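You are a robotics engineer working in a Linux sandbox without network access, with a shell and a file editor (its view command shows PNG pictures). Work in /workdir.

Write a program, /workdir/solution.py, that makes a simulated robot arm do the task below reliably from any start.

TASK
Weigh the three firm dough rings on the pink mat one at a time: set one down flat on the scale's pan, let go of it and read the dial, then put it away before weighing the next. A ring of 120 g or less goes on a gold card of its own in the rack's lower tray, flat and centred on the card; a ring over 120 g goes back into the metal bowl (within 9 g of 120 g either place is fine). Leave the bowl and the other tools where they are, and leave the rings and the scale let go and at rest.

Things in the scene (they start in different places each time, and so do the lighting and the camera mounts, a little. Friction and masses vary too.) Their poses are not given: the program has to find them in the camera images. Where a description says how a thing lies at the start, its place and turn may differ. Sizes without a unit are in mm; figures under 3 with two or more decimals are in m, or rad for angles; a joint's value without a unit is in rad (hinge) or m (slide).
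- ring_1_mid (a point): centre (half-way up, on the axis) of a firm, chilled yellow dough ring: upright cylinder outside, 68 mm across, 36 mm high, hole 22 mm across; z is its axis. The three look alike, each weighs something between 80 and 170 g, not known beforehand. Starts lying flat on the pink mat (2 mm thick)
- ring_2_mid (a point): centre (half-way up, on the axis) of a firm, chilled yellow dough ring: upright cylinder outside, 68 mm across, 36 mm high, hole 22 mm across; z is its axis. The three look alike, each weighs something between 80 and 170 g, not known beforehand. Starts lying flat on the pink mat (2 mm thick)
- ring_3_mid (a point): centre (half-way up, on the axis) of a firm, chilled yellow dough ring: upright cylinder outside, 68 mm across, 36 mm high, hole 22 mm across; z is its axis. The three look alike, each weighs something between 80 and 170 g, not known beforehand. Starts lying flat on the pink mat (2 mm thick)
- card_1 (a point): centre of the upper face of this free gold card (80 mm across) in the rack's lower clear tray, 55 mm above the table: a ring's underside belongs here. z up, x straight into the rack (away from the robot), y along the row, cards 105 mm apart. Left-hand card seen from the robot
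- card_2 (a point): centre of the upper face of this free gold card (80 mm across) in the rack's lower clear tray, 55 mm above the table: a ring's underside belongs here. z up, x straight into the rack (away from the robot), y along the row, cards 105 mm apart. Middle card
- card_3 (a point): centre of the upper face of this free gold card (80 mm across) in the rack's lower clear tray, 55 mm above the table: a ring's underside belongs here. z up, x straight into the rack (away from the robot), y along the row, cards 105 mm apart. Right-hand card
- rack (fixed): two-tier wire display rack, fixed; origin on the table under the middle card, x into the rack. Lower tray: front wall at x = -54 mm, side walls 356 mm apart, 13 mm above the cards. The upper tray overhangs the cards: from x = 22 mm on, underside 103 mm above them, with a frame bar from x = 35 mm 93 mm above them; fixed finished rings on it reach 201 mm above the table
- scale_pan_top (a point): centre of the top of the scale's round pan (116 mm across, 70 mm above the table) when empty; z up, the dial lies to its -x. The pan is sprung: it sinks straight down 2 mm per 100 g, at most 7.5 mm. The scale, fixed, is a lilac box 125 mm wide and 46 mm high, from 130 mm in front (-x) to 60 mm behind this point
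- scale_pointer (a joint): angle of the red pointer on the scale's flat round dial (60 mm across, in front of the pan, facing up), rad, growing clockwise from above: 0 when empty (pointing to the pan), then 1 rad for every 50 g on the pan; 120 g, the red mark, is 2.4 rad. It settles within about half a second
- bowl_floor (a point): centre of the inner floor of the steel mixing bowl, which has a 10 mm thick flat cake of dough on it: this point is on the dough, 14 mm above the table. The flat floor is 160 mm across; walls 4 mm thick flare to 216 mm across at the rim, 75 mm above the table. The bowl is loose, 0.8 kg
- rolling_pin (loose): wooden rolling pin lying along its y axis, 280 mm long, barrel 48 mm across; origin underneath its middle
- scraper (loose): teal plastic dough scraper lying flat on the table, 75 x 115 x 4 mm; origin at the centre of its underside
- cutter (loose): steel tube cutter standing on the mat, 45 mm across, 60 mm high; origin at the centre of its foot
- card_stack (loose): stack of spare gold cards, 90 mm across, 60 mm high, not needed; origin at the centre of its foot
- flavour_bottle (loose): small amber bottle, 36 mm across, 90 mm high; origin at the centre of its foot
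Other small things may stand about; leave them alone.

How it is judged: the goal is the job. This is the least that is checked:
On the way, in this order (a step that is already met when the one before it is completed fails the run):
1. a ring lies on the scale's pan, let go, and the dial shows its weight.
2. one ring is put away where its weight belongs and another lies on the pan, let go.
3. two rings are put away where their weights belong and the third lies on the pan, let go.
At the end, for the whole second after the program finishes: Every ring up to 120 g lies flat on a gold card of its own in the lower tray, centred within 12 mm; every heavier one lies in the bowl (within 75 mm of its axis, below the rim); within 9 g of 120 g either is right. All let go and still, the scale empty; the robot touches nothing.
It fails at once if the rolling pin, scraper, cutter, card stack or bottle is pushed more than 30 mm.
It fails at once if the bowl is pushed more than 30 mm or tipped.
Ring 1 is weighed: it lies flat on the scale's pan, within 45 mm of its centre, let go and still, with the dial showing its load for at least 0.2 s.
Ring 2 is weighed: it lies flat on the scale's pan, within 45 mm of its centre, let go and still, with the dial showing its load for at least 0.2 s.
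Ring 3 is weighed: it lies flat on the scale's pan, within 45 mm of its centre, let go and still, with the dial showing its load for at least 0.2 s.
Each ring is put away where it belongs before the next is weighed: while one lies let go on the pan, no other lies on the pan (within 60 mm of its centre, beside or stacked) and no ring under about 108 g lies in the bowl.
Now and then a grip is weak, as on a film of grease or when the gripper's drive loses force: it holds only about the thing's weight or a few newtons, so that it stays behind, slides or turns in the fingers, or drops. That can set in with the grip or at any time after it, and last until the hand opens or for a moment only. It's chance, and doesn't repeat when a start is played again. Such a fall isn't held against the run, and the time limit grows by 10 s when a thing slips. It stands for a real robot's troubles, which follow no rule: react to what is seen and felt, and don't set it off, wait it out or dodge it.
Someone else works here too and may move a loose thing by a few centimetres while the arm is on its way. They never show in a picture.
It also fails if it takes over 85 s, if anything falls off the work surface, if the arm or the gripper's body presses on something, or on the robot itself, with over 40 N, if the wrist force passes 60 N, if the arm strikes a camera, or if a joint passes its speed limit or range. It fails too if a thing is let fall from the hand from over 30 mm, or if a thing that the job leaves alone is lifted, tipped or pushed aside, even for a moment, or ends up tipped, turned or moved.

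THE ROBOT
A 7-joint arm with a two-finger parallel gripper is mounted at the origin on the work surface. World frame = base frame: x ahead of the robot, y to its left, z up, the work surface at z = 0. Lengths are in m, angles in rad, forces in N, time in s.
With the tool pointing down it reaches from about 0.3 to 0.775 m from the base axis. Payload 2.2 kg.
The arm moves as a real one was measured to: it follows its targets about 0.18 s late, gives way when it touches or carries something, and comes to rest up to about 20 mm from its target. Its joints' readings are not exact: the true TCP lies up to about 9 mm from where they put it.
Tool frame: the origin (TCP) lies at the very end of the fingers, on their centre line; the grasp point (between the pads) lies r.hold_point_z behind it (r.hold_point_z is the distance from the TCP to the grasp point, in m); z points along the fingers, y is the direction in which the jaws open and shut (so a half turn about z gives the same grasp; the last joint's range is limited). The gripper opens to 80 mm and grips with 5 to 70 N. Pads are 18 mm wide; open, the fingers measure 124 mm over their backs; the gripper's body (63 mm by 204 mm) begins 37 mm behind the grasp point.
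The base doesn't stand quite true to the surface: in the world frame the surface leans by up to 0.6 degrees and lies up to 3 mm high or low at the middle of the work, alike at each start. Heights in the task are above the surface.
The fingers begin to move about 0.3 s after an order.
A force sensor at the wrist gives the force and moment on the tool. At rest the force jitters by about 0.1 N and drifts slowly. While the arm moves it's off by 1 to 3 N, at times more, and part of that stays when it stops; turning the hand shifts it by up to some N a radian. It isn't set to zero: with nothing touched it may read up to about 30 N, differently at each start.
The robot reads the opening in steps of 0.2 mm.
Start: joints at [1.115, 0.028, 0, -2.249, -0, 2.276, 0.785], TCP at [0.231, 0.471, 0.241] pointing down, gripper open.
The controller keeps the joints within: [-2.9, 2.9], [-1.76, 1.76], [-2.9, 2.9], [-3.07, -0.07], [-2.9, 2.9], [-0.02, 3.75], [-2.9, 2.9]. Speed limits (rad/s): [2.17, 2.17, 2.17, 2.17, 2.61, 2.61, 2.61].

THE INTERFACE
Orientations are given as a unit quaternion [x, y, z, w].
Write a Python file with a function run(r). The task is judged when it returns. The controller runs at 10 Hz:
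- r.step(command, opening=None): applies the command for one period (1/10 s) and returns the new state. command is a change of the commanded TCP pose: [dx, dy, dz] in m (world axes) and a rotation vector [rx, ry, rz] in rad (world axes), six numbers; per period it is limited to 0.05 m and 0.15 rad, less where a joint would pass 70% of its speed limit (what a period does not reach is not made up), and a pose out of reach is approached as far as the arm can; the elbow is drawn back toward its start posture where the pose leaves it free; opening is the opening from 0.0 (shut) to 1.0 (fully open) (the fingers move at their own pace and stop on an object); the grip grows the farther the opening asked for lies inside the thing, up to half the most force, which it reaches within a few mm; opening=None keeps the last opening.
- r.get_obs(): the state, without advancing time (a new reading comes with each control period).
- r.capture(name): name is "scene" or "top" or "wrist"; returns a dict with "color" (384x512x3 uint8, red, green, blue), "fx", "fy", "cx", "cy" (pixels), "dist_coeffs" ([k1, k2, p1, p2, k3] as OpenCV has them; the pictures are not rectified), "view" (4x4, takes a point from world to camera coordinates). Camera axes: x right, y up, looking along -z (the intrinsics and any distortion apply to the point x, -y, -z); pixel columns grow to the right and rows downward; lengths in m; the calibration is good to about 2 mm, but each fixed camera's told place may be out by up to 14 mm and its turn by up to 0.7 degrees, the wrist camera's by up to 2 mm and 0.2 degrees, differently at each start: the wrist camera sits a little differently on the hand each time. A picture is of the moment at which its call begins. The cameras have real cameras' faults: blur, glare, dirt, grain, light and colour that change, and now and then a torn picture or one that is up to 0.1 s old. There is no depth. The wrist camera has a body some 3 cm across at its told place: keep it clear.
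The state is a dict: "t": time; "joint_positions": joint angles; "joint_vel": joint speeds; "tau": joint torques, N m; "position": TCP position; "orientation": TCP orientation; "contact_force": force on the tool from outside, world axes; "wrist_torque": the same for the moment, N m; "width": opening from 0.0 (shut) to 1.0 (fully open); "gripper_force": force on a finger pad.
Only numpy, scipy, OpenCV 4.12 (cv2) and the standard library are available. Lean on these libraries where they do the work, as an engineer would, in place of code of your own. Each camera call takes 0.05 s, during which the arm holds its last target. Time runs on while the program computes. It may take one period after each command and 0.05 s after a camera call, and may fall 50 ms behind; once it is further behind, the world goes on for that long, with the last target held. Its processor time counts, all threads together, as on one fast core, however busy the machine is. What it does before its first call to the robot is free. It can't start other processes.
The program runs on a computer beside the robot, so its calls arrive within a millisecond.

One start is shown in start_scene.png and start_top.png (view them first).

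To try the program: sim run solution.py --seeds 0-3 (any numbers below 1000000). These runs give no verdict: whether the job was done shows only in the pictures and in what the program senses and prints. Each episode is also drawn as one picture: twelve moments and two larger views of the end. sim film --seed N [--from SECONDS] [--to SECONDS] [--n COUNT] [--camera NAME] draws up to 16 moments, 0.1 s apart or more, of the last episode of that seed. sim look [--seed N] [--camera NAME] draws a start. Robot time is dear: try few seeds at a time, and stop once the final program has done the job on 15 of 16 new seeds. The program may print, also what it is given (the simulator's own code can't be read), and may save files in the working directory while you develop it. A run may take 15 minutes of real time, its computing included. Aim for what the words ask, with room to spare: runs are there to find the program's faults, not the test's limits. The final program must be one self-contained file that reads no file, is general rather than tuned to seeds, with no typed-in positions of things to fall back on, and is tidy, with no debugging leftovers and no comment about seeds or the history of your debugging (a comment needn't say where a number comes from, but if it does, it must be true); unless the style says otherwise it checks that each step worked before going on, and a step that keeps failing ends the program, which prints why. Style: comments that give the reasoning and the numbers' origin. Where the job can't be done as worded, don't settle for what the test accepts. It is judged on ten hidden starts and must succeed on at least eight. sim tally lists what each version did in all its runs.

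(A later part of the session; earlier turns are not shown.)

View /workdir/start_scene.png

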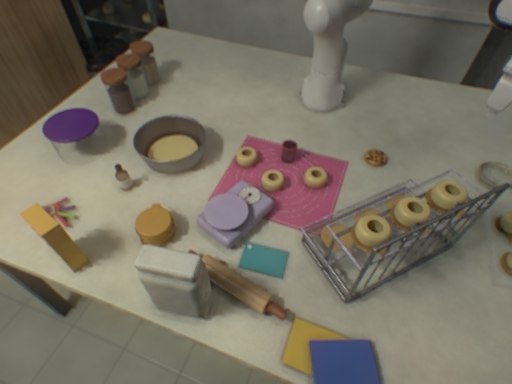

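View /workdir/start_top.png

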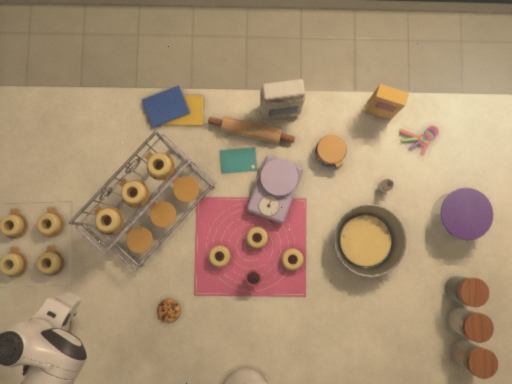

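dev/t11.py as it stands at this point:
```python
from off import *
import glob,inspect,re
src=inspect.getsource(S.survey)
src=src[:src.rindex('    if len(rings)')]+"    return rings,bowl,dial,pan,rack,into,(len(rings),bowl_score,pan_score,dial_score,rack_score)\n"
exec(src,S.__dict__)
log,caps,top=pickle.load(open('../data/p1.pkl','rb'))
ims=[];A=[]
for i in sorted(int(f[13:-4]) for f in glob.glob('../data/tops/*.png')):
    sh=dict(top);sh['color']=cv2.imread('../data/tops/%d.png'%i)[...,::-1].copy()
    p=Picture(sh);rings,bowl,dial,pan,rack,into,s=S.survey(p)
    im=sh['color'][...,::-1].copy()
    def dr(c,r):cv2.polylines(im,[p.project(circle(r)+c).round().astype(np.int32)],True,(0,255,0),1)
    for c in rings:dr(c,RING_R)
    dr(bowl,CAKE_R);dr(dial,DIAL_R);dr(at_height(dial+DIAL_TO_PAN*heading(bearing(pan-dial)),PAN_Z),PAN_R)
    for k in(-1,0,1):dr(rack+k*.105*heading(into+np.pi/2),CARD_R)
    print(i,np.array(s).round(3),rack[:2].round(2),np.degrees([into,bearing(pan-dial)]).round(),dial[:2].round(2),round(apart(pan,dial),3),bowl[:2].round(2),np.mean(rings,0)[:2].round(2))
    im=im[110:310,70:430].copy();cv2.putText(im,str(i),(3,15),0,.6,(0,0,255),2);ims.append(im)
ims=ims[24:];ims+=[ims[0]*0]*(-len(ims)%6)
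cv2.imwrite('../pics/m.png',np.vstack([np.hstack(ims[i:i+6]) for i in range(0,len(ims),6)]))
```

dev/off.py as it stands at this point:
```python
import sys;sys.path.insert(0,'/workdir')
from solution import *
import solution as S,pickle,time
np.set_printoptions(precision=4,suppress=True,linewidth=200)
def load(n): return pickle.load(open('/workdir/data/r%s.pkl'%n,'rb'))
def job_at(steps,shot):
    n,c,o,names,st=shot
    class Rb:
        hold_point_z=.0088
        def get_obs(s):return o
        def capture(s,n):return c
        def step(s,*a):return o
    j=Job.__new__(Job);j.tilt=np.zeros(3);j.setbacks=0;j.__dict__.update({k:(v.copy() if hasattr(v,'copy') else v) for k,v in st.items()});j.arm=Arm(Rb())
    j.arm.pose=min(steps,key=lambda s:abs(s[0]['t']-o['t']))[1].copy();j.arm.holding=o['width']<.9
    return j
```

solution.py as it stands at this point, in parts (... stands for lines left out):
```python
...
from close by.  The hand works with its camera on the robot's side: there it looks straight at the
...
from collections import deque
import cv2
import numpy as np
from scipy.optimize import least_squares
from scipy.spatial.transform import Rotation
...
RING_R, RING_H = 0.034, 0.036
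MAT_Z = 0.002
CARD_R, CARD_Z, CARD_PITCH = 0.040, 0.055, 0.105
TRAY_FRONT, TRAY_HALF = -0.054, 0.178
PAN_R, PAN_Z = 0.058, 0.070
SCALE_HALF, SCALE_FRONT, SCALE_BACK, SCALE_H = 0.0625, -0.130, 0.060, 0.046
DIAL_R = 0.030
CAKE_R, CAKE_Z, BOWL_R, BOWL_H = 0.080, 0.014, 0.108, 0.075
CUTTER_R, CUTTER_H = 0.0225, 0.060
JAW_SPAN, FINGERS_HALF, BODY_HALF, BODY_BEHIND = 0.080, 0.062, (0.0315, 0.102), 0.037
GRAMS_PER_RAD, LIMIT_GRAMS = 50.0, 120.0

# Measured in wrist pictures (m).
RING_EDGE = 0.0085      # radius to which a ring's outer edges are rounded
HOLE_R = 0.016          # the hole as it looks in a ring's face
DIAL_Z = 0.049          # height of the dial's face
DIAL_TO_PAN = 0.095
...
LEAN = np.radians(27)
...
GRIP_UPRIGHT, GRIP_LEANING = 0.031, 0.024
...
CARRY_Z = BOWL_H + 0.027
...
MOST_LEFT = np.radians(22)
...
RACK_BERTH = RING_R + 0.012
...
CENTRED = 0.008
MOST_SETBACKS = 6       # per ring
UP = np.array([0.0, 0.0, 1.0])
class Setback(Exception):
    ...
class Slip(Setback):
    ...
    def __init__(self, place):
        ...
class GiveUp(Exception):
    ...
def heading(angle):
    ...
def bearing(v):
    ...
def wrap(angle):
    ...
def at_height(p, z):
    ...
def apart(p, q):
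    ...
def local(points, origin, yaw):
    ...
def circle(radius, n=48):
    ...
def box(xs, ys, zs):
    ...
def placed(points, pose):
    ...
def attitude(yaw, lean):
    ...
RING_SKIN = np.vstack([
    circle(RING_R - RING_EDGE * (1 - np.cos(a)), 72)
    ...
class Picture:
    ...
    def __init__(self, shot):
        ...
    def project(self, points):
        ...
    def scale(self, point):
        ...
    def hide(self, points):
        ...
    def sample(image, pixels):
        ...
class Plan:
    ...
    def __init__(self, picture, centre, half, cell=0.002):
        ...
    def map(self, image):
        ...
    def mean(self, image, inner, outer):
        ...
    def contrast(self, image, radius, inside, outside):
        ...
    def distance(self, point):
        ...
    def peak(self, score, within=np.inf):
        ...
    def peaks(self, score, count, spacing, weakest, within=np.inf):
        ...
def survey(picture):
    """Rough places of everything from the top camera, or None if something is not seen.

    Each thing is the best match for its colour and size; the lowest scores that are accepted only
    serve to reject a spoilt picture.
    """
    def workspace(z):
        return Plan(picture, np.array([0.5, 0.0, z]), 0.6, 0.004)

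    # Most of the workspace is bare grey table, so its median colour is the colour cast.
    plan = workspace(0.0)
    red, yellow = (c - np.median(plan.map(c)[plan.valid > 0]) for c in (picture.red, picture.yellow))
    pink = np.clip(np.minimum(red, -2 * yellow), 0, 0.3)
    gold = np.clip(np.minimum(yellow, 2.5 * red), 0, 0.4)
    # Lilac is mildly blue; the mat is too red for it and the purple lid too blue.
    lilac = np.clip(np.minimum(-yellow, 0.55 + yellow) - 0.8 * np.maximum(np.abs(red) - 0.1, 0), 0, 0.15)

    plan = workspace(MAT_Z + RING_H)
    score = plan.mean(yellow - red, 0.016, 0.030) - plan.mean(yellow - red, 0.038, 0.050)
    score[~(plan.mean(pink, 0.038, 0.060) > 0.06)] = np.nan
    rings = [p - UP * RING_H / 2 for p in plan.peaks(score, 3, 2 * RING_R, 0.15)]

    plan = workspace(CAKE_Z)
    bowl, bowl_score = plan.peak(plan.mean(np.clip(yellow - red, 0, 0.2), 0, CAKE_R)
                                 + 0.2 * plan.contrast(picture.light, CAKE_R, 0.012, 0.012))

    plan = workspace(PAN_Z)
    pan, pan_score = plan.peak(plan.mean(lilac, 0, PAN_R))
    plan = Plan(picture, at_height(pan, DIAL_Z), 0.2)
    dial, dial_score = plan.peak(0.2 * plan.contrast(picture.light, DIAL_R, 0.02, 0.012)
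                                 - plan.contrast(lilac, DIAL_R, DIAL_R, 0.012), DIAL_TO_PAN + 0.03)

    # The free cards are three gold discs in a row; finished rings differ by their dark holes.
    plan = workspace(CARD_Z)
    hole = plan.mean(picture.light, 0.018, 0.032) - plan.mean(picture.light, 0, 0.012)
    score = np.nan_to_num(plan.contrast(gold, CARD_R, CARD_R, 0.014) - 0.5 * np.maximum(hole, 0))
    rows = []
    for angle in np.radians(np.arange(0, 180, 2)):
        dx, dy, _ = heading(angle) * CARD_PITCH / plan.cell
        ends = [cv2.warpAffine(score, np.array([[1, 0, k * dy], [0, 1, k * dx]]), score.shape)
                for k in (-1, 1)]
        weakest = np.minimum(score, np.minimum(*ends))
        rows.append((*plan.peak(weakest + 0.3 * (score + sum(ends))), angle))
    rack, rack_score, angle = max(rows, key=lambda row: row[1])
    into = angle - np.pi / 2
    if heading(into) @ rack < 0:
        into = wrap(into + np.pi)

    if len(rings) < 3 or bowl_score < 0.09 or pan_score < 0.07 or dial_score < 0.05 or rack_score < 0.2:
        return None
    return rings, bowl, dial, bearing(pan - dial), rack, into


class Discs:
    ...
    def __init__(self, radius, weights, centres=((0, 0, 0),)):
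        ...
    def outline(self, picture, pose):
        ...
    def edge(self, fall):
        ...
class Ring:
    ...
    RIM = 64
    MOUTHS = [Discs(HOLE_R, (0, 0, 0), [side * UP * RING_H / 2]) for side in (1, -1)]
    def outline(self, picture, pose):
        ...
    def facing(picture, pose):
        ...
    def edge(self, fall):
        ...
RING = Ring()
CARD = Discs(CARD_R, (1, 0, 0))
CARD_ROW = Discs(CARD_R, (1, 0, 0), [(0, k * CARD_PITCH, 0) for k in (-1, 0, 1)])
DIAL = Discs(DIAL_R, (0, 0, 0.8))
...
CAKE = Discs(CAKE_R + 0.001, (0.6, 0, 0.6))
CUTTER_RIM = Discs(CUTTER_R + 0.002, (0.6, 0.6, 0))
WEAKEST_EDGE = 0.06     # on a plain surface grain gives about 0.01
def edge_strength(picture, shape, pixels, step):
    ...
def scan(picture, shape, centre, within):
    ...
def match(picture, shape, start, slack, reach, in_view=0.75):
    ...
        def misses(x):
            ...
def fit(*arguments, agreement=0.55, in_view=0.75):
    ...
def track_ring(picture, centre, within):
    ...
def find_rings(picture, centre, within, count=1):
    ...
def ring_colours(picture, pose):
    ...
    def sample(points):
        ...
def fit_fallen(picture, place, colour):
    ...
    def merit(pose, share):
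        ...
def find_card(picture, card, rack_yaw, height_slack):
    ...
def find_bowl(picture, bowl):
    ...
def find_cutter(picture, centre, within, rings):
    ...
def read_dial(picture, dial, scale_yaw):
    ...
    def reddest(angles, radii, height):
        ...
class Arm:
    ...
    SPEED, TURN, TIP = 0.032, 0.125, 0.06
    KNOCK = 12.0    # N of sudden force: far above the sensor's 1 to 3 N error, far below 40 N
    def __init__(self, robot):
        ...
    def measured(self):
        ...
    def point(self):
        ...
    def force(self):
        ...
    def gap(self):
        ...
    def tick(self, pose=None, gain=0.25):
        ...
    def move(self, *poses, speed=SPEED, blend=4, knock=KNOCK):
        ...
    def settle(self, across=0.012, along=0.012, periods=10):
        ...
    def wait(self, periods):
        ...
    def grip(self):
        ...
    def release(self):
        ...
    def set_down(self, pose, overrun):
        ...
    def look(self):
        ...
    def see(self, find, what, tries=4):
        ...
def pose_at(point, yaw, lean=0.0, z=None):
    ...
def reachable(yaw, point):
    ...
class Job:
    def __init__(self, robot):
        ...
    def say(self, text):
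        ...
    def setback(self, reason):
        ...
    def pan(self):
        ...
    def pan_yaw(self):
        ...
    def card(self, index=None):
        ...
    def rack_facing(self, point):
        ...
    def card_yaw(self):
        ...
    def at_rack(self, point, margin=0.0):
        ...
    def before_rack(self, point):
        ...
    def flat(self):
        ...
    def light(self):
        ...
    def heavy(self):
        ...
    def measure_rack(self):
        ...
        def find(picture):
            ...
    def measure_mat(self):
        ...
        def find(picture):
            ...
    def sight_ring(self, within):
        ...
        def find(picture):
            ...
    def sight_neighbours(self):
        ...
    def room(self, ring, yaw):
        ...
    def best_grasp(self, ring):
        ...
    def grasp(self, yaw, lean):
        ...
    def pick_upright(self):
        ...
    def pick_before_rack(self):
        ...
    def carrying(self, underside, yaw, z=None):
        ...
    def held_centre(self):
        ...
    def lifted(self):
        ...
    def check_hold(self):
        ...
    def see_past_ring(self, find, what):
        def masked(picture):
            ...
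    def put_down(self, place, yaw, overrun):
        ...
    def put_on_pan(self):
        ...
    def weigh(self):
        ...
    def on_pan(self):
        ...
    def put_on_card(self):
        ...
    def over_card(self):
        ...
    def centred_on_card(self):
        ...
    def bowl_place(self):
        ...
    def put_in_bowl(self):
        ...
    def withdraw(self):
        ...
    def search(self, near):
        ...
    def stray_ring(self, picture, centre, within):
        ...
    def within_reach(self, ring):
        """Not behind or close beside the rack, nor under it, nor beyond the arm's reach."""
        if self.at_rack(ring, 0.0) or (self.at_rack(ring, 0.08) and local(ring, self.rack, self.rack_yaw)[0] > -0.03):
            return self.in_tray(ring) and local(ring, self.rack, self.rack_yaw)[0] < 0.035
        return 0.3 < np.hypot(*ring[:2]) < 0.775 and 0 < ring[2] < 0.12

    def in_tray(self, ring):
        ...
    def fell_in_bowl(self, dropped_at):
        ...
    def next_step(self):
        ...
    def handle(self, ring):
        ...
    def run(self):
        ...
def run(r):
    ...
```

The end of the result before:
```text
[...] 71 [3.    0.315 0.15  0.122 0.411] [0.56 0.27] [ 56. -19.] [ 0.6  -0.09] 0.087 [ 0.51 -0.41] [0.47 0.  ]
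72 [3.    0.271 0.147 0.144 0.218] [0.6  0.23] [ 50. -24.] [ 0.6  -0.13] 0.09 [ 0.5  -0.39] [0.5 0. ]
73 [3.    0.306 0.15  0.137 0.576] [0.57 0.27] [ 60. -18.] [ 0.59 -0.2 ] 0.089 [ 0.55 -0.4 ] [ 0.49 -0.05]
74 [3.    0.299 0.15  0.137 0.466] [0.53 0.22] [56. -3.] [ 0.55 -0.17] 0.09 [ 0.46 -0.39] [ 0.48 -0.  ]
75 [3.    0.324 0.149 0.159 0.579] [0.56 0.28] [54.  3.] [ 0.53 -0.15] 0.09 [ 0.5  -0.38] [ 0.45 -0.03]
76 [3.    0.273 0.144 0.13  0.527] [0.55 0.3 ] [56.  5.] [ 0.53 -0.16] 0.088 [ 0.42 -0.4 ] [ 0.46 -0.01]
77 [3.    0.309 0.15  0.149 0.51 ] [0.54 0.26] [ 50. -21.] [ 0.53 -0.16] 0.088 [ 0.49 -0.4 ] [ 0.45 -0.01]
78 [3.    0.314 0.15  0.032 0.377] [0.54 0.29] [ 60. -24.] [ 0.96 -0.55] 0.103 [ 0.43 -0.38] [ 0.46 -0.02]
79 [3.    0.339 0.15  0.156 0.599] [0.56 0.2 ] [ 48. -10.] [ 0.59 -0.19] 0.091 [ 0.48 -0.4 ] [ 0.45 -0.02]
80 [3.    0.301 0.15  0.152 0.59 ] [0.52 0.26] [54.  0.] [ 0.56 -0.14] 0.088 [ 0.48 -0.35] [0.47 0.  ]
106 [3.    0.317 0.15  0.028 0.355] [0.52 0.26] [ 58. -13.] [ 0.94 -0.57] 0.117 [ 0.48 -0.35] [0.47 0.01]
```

```bash
cd /workdir && python3 -c "
import cv2,numpy as np
ims=[cv2.resize(cv2.imread('data/tops/%d.png'%i),None,fx=1.8,fy=1.8) for i in (39,72,78,32)]
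cv2.imwrite('pics/m2.png',np.vstack([np.hstack(ims[:2]),np.hstack(ims[2:])]))"
```

View /workdir/pics/m2.png

View /workdir/pics/m.png

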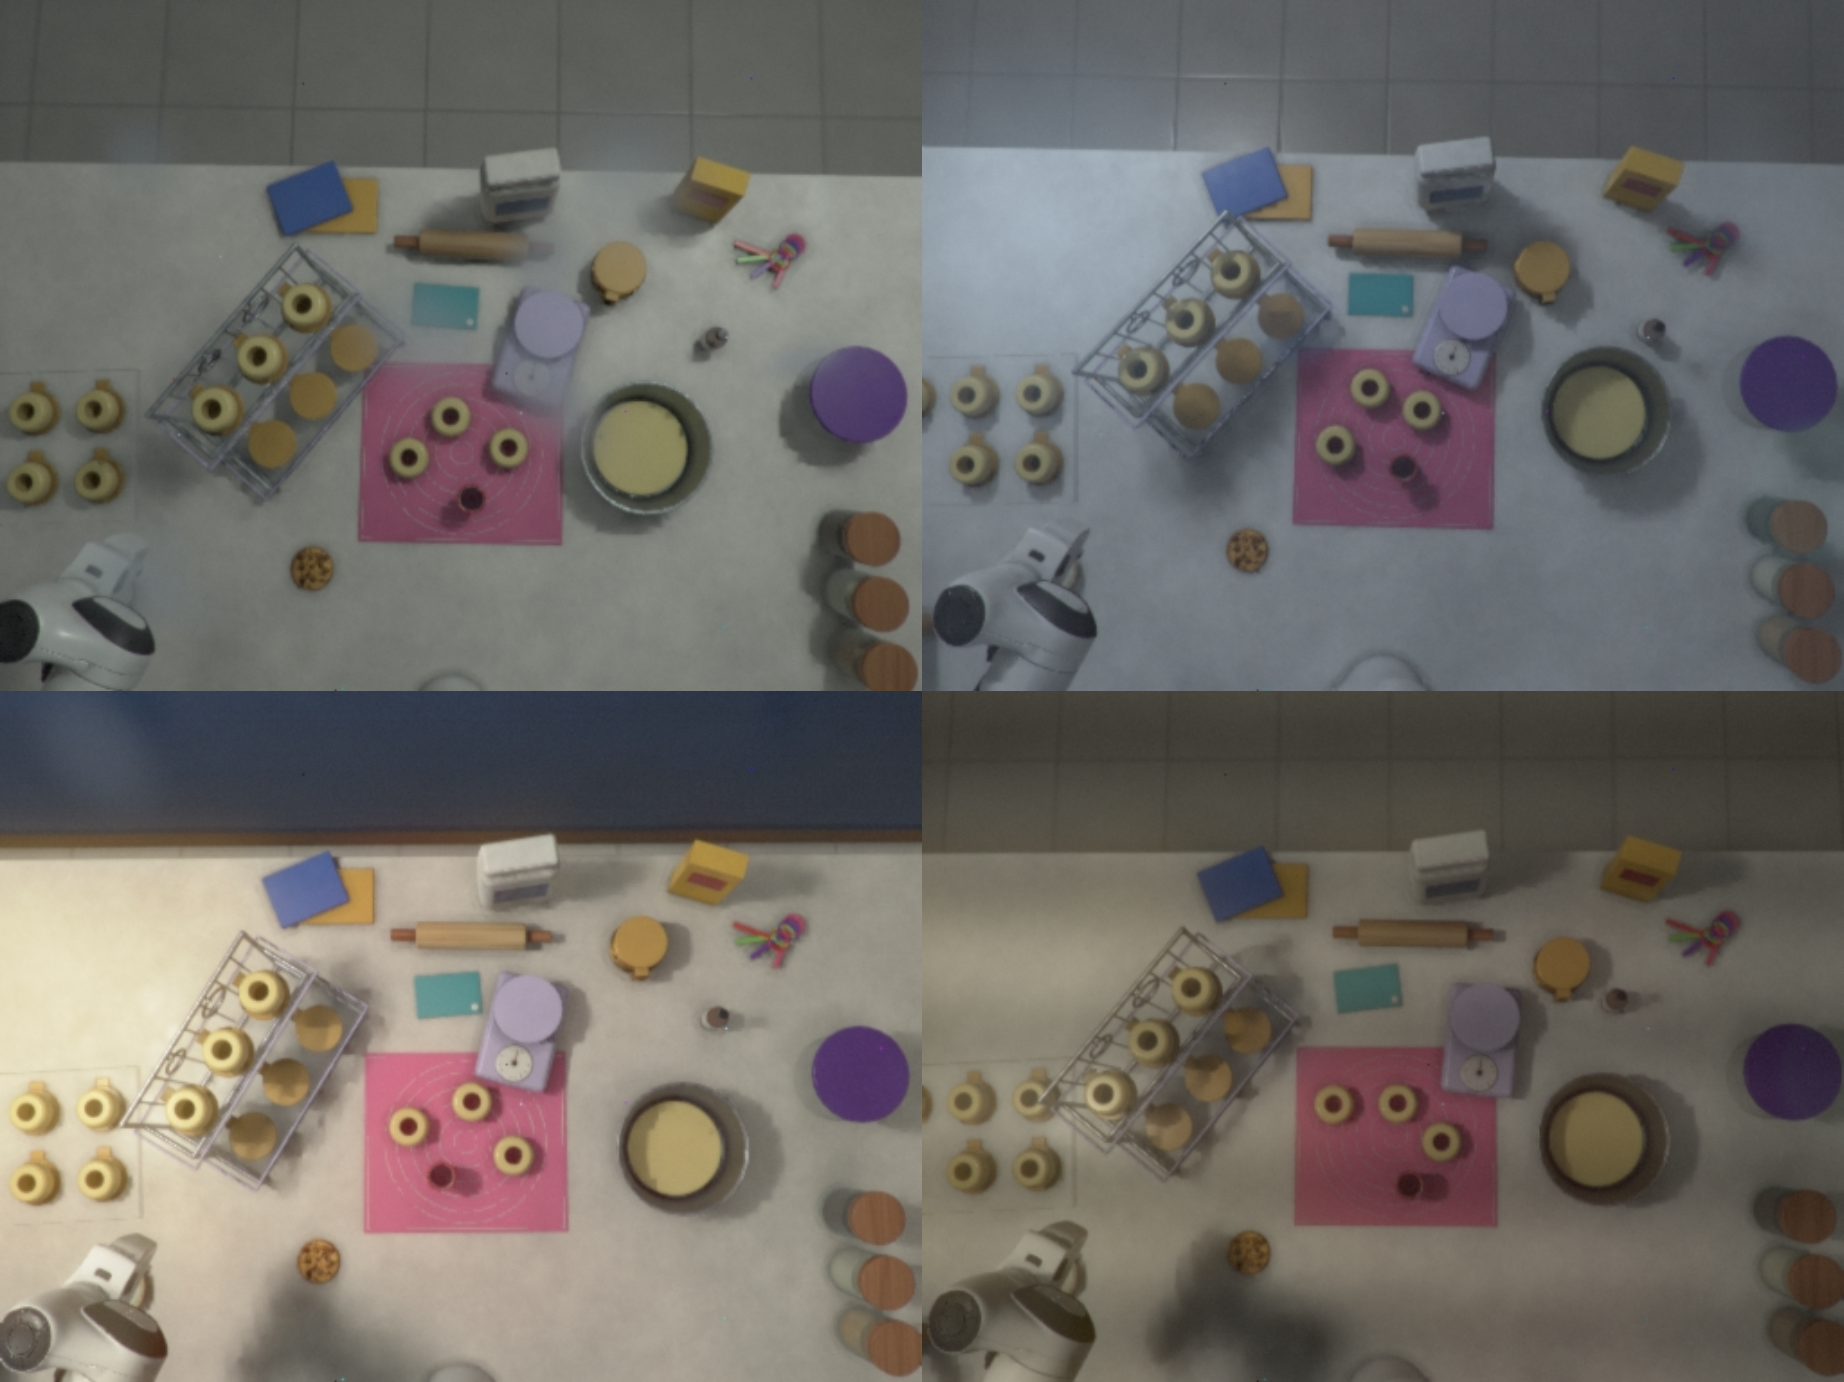

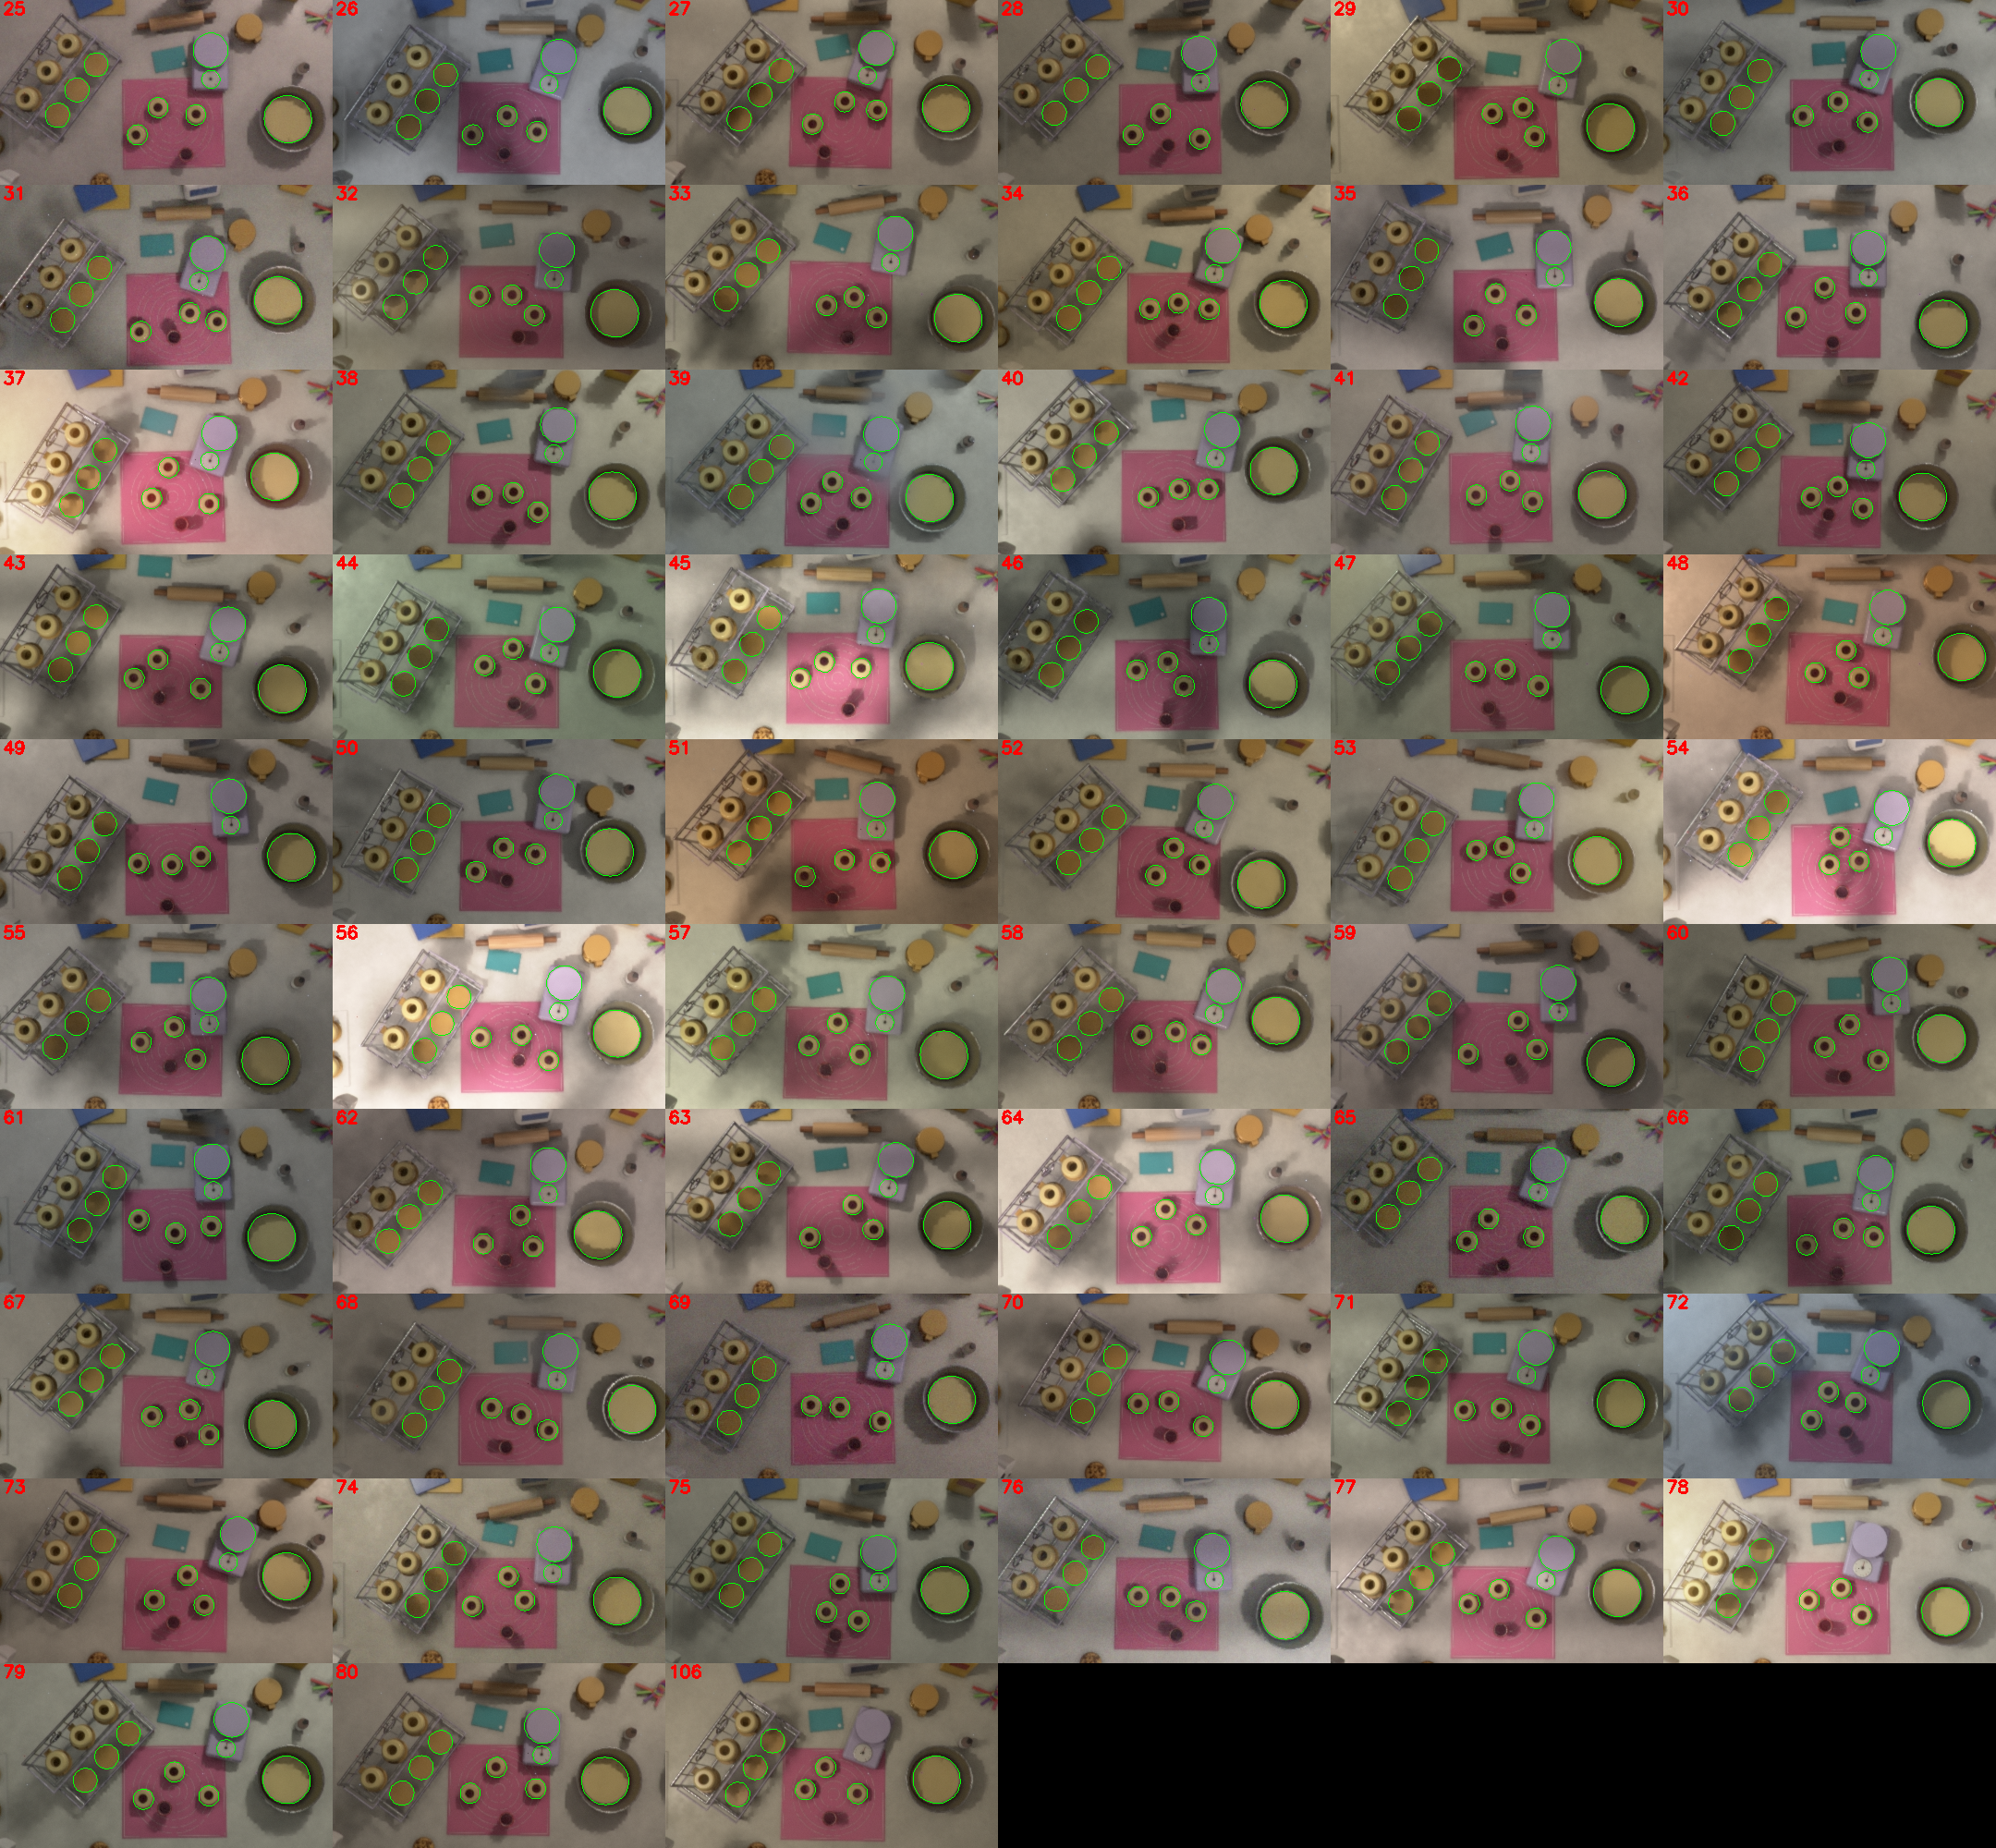

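```bash
cd /workdir && python3 - <<'E'
s=open('solution.py').read()
def rep(a,b):
    global s
    assert s.count(a)==1,a
    s=s.replace(a,b)
rep('''        return Plan(picture, np.array([0.5, 0.0, z]), 0.6, 0.004)
''','''        # What the job needs is within reach; further out, the floor may have any colour.
        plan = Plan(picture, np.array([0.5, 0.0, z]), 0.6, 0.004)
        plan.valid *= plan.distance(np.zeros(3)) < FARTHEST + 0.04
        return plan
''')
rep('''GRAMS_PER_RAD, LIMIT''','''NEAREST, FARTHEST = 0.3, 0.775      # reach from the base axis
GRAMS_PER_RAD, LIMIT''')
rep("return 0.3 < np.hypot(*ring[:2]) < 0.775 and","return NEAREST < np.hypot(*ring[:2]) < FARTHEST and")
rep("gold = np.clip(np.minimum(yellow, 2.5 * red), 0, 0.4)","gold = np.clip(np.minimum(yellow, 2.5 * red + 0.1), 0, 0.4)")
open('solution.py','w').write(s)
E
cd dev; python3 t11.py > /tmp/o; python3 - <<'E'
import re,numpy as np
A=np.array([[float(x) for x in re.findall(r'-?\d+\.?\d*',l)] for l in open('/tmp/o')])
np.set_printoptions(precision=3,suppress=True,linewidth=200)
print(A.min(0));print(A.max(0))
for k in (2,3,4,5):print(A[np.argsort(A[:,k])[:5]][:,[0,k]].T)
print(A[[71,77,80]])
E
```

```text
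[  1.      3.      0.198   0.14    0.054   0.219   0.5     0.2    46.    -24.      0.53   -0.21    0.085   0.39   -0.44    0.41   -0.07 ]
[106.      3.      0.343   0.15    0.176   0.612   0.6     0.32   62.      5.      0.62   -0.05    0.094   0.55   -0.3     0.5     0.03 ]
[[23.    22.    64.    41.    17.   ]
 [ 0.198  0.241  0.244  0.247  0.25 ]]
[[11.    76.    72.    25.    13.   ]
 [ 0.14   0.144  0.147  0.148  0.149]]
[[39.    51.    11.    20.    33.   ]
 [ 0.054  0.105  0.112  0.116  0.116]]
[[ 72.     32.    106.     78.     71.   ]
 [  0.219   0.305   0.356   0.372   0.405]]
[[ 72.      3.      0.271   0.147   0.144   0.219   0.6     0.23   50.    -24.      0.6    -0.13    0.09    0.5    -0.39    0.5     0.   ]
 [ 78.      3.      0.315   0.15    0.152   0.372   0.54    0.29   60.    -14.      0.57   -0.1     0.091   0.43   -0.38    0.46   -0.02 ]
 [106.      3.      0.318   0.15    0.137   0.356   0.52    0.26   58.    -20.      0.57   -0.1     0.092   0.48   -0.35    0.47    0.01 ]]
```

```bash
cd /workdir/dev && cat > t12.py <<'E'
from off import *
import glob
log,caps,top=pickle.load(open('../data/p1.pkl','rb'))
P=[]
for i in sorted(int(f[13:-4]) for f in glob.glob('../data/tops/*.png')):
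    sh=dict(top);sh['color']=cv2.imread('../data/tops/%d.png'%i)[...,::-1].copy();p=Picture(sh)
    def ws(z):
        plan=Plan(p,np.array([.5,0,z]),.6,.004);plan.valid*=plan.distance(np.zeros(3))<.815;return plan
    plan=ws(0);red,yellow=(c-np.median(plan.map(c)[plan.valid>0]) for c in (p.red,p.yellow))
    plan=ws(CARD_Z);gold=np.clip(np.minimum(yellow,2.5*red+.1),0,.4)
    P.append((i,plan,plan.contrast(gold,CARD_R,CARD_R,.014),plan.mean(p.light,.018,.032)-plan.mean(p.light,0,.012),plan.mean(p.light,.014,.024)-plan.mean(p.light,0,.010)))
for which,k0,off in ((3,.5,0),(3,.5,.15),(4,.5,0),(4,.7,.1),(4,1,.2),(4,.6,.1)):
    out=[]
    for e in P:
        i,plan,c=e[:3];score=np.nan_to_num(c-k0*np.maximum(e[which]-off,0));best=np.full(score.shape,-9.)
        for angle in np.radians(np.arange(0,180,4)):
            dx,dy,_=heading(angle)*CARD_PITCH/plan.cell
            ends=[cv2.warpAffine(score,np.array([[1,0,k*dy],[0,1,k*dx]]),score.shape) for k in(-1,1)]
            best=np.maximum(best,np.minimum(score,np.minimum(*ends))+.3*(score+sum(ends)))
        a,s=plan.peak(best);best[plan.distance(a)<.05]=-9;b,s2=plan.peak(best);out.append((i,s,s2,s-s2,a[0],a[1]))
    o=np.array(out);print(which,k0,off,o.min(0),o.max(0),o[71],o[31])
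E
python3 t12.py
```

```text
3 0.5 0 [1.     0.2194 0.1405 0.0493 0.496  0.196 ] [106.       0.6123   0.4016   0.3628   0.6      0.324 ] [72.      0.2194  0.1405  0.0789  0.596   0.232 ] [32.      0.3008  0.2083  0.0925  0.544   0.288 ]
3 0.5 0.15 [1.     0.2376 0.1588 0.0484 0.496  0.196 ] [106.       0.6188   0.4016   0.3638   0.6      0.324 ] [72.      0.2376  0.1588  0.0788  0.592   0.236 ] [32.      0.3008  0.2083  0.0925  0.544   0.288 ]
4 0.5 0 [1.     0.2234 0.1405 0.0483 0.496  0.196 ] [106.       0.612    0.4016   0.3621   0.6      0.324 ] [72.      0.2234  0.1405  0.0829  0.596   0.232 ] [32.      0.3008  0.2083  0.0925  0.544   0.288 ]
4 0.7 0.1 [1.     0.2376 0.1405 0.0485 0.496  0.196 ] [106.       0.6188   0.4016   0.3639   0.6      0.324 ] [72.      0.2376  0.1405  0.0971  0.592   0.236 ] [32.      0.3008  0.2083  0.0925  0.544   0.288 ]
4 1 0.2 [1.     0.2376 0.1588 0.0484 0.496  0.196 ] [106.       0.6188   0.4016   0.3637   0.6      0.324 ] [72.      0.2376  0.1588  0.0788  0.592   0.236 ] [32.      0.3008  0.2083  0.0925  0.544   0.288 ]
4 0.6 0.1 [1.     0.2376 0.1416 0.0485 0.496  0.196 ] [106.       0.6188   0.4016   0.3638   0.6      0.324 ] [72.      0.2376  0.1416  0.096   0.592   0.236 ] [32.      0.3008  0.2083  0.0925  0.544   0.288 ]
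```

```bash
cd /workdir/dev && cat > t12.py <<'E'
from off import *
import glob
log,caps,top=pickle.load(open('../data/p1.pkl','rb'))
P=[]
for i in sorted(int(f[13:-4]) for f in glob.glob('../data/tops/*.png')):
    sh=dict(top);sh['color']=cv2.imread('../data/tops/%d.png'%i)[...,::-1].copy();p=Picture(sh)
    def ws(z):
        plan=Plan(p,np.array([.5,0,z]),.6,.004);plan.valid*=plan.distance(np.zeros(3))<.815;return plan
    plan=ws(0);red,yellow=(c-np.median(plan.map(c)[plan.valid>0]) for c in (p.red,p.yellow))
    plan=ws(CARD_Z)
    P.append((i,plan,red,yellow,plan.mean(p.light,.018,.032)-plan.mean(p.light,0,.012)))
for g in ['np.clip(np.minimum(yellow,2.5*red),0,.4)','np.clip(np.minimum(yellow,2.5*red),-.2,.4)','np.clip(np.minimum(yellow,2.5*red),-.2,.6)','np.clip(np.minimum(yellow,1.5*red),-.2,.4)','np.clip(np.minimum(yellow,red),-.1,.4)*1.5','np.clip(np.minimum(yellow+red,3*red),-.2,.5)']:
    out=[]
    for i,plan,red,yellow,hole in P:
        score=np.nan_to_num(plan.contrast(eval(g),CARD_R,CARD_R,.014)-.5*np.maximum(hole,0));best=np.full(score.shape,-9.)
        for angle in np.radians(np.arange(0,180,4)):
            dx,dy,_=heading(angle)*CARD_PITCH/plan.cell
            ends=[cv2.warpAffine(score,np.array([[1,0,k*dy],[0,1,k*dx]]),score.shape) for k in(-1,1)]
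            best=np.maximum(best,np.minimum(score,np.minimum(*ends))+.3*(score+sum(ends)))
        a,s=plan.peak(best);best[plan.distance(a)<.05]=-9;b,s2=plan.peak(best);out.append((i,s,s2,s/s2,a[0],a[1],*(b-a)[:2]))
    o=np.array(out);print(g,o.min(0)[1:6],o.max(0)[1:6]);print(o[np.argsort(o[:,3])[:3]])
E
python3 t12.py
```

```text
np.clip(np.minimum(yellow,2.5*red),0,.4) [0.2196 0.1133 1.2634 0.496  0.196 ] [0.6031 0.3597 3.1061 0.6    0.324 ]
[[106.       0.3556   0.2814   1.2634   0.52     0.26     0.048    0.088 ]
 [  5.       0.4074   0.3053   1.3343   0.572    0.3      0.056    0.084 ]
 [  3.       0.5253   0.3597   1.4602   0.588    0.308    0.052    0.092 ]]
np.clip(np.minimum(yellow,2.5*red),-.2,.4) [0.2898 0.1991 1.2434 0.496  0.196 ] [0.7148 0.3853 2.6078 0.6    0.324 ]
[[106.       0.3981   0.3201   1.2434   0.52     0.26     0.048    0.088 ]
 [  5.       0.4331   0.3421   1.2662   0.572    0.3      0.052    0.088 ]
 [ 32.       0.3233   0.2324   1.3907   0.544    0.288   -0.06    -0.316 ]]
np.clip(np.minimum(yellow,2.5*red),-.2,.6) [0.2898 0.1991 1.1696 0.496  0.196 ] [0.7596 0.4199 2.6087 0.6    0.324 ]
[[106.       0.3981   0.3404   1.1696   0.52     0.26     0.048    0.088 ]
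 [  5.       0.4336   0.3536   1.2263   0.572    0.3      0.052    0.088 ]
 [ 71.       0.4465   0.3276   1.3632   0.556    0.272    0.052    0.084 ]]
np.clip(np.minimum(yellow,1.5*red),-.2,.4) [0.2182 0.1591 1.1007 0.496  0.196 ] [0.5013 0.2902 2.4527 0.596  0.324 ]
[[78.      0.2182  0.1982  1.1007  0.536   0.284  -0.032  -0.3   ]
 [32.      0.2421  0.2063  1.1733  0.544   0.284  -0.06   -0.312 ]
 [71.      0.3092  0.2504  1.2346  0.552   0.268  -0.084  -0.272 ]]
np.clip(np.minimum(yellow,red),-.1,.4)*1.5 [0.2249 0.1451 1.2673 0.496  0.196 ] [0.5011 0.309  2.4671 0.596  0.324 ]
[[ 3.      0.3916  0.309   1.2673  0.588   0.308   0.052   0.088 ]
 [78.      0.2249  0.1746  1.2878  0.536   0.284   0.044   0.096 ]
 [23.      0.3411  0.2634  1.2952  0.58    0.248   0.064   0.084 ]]
np.clip(np.minimum(yellow+red,3*red),-.2,.5) [0.4468 0.209  1.4284 0.496  0.2   ] [0.856  0.4572 2.8629 0.6    0.324 ]
[[106.       0.5747   0.4023   1.4284   0.52     0.26     0.048    0.088 ]
 [  5.       0.6171   0.4139   1.4909   0.572    0.3      0.052    0.088 ]
 [  3.       0.6931   0.4572   1.5161   0.588    0.308    0.052    0.088 ]]
```

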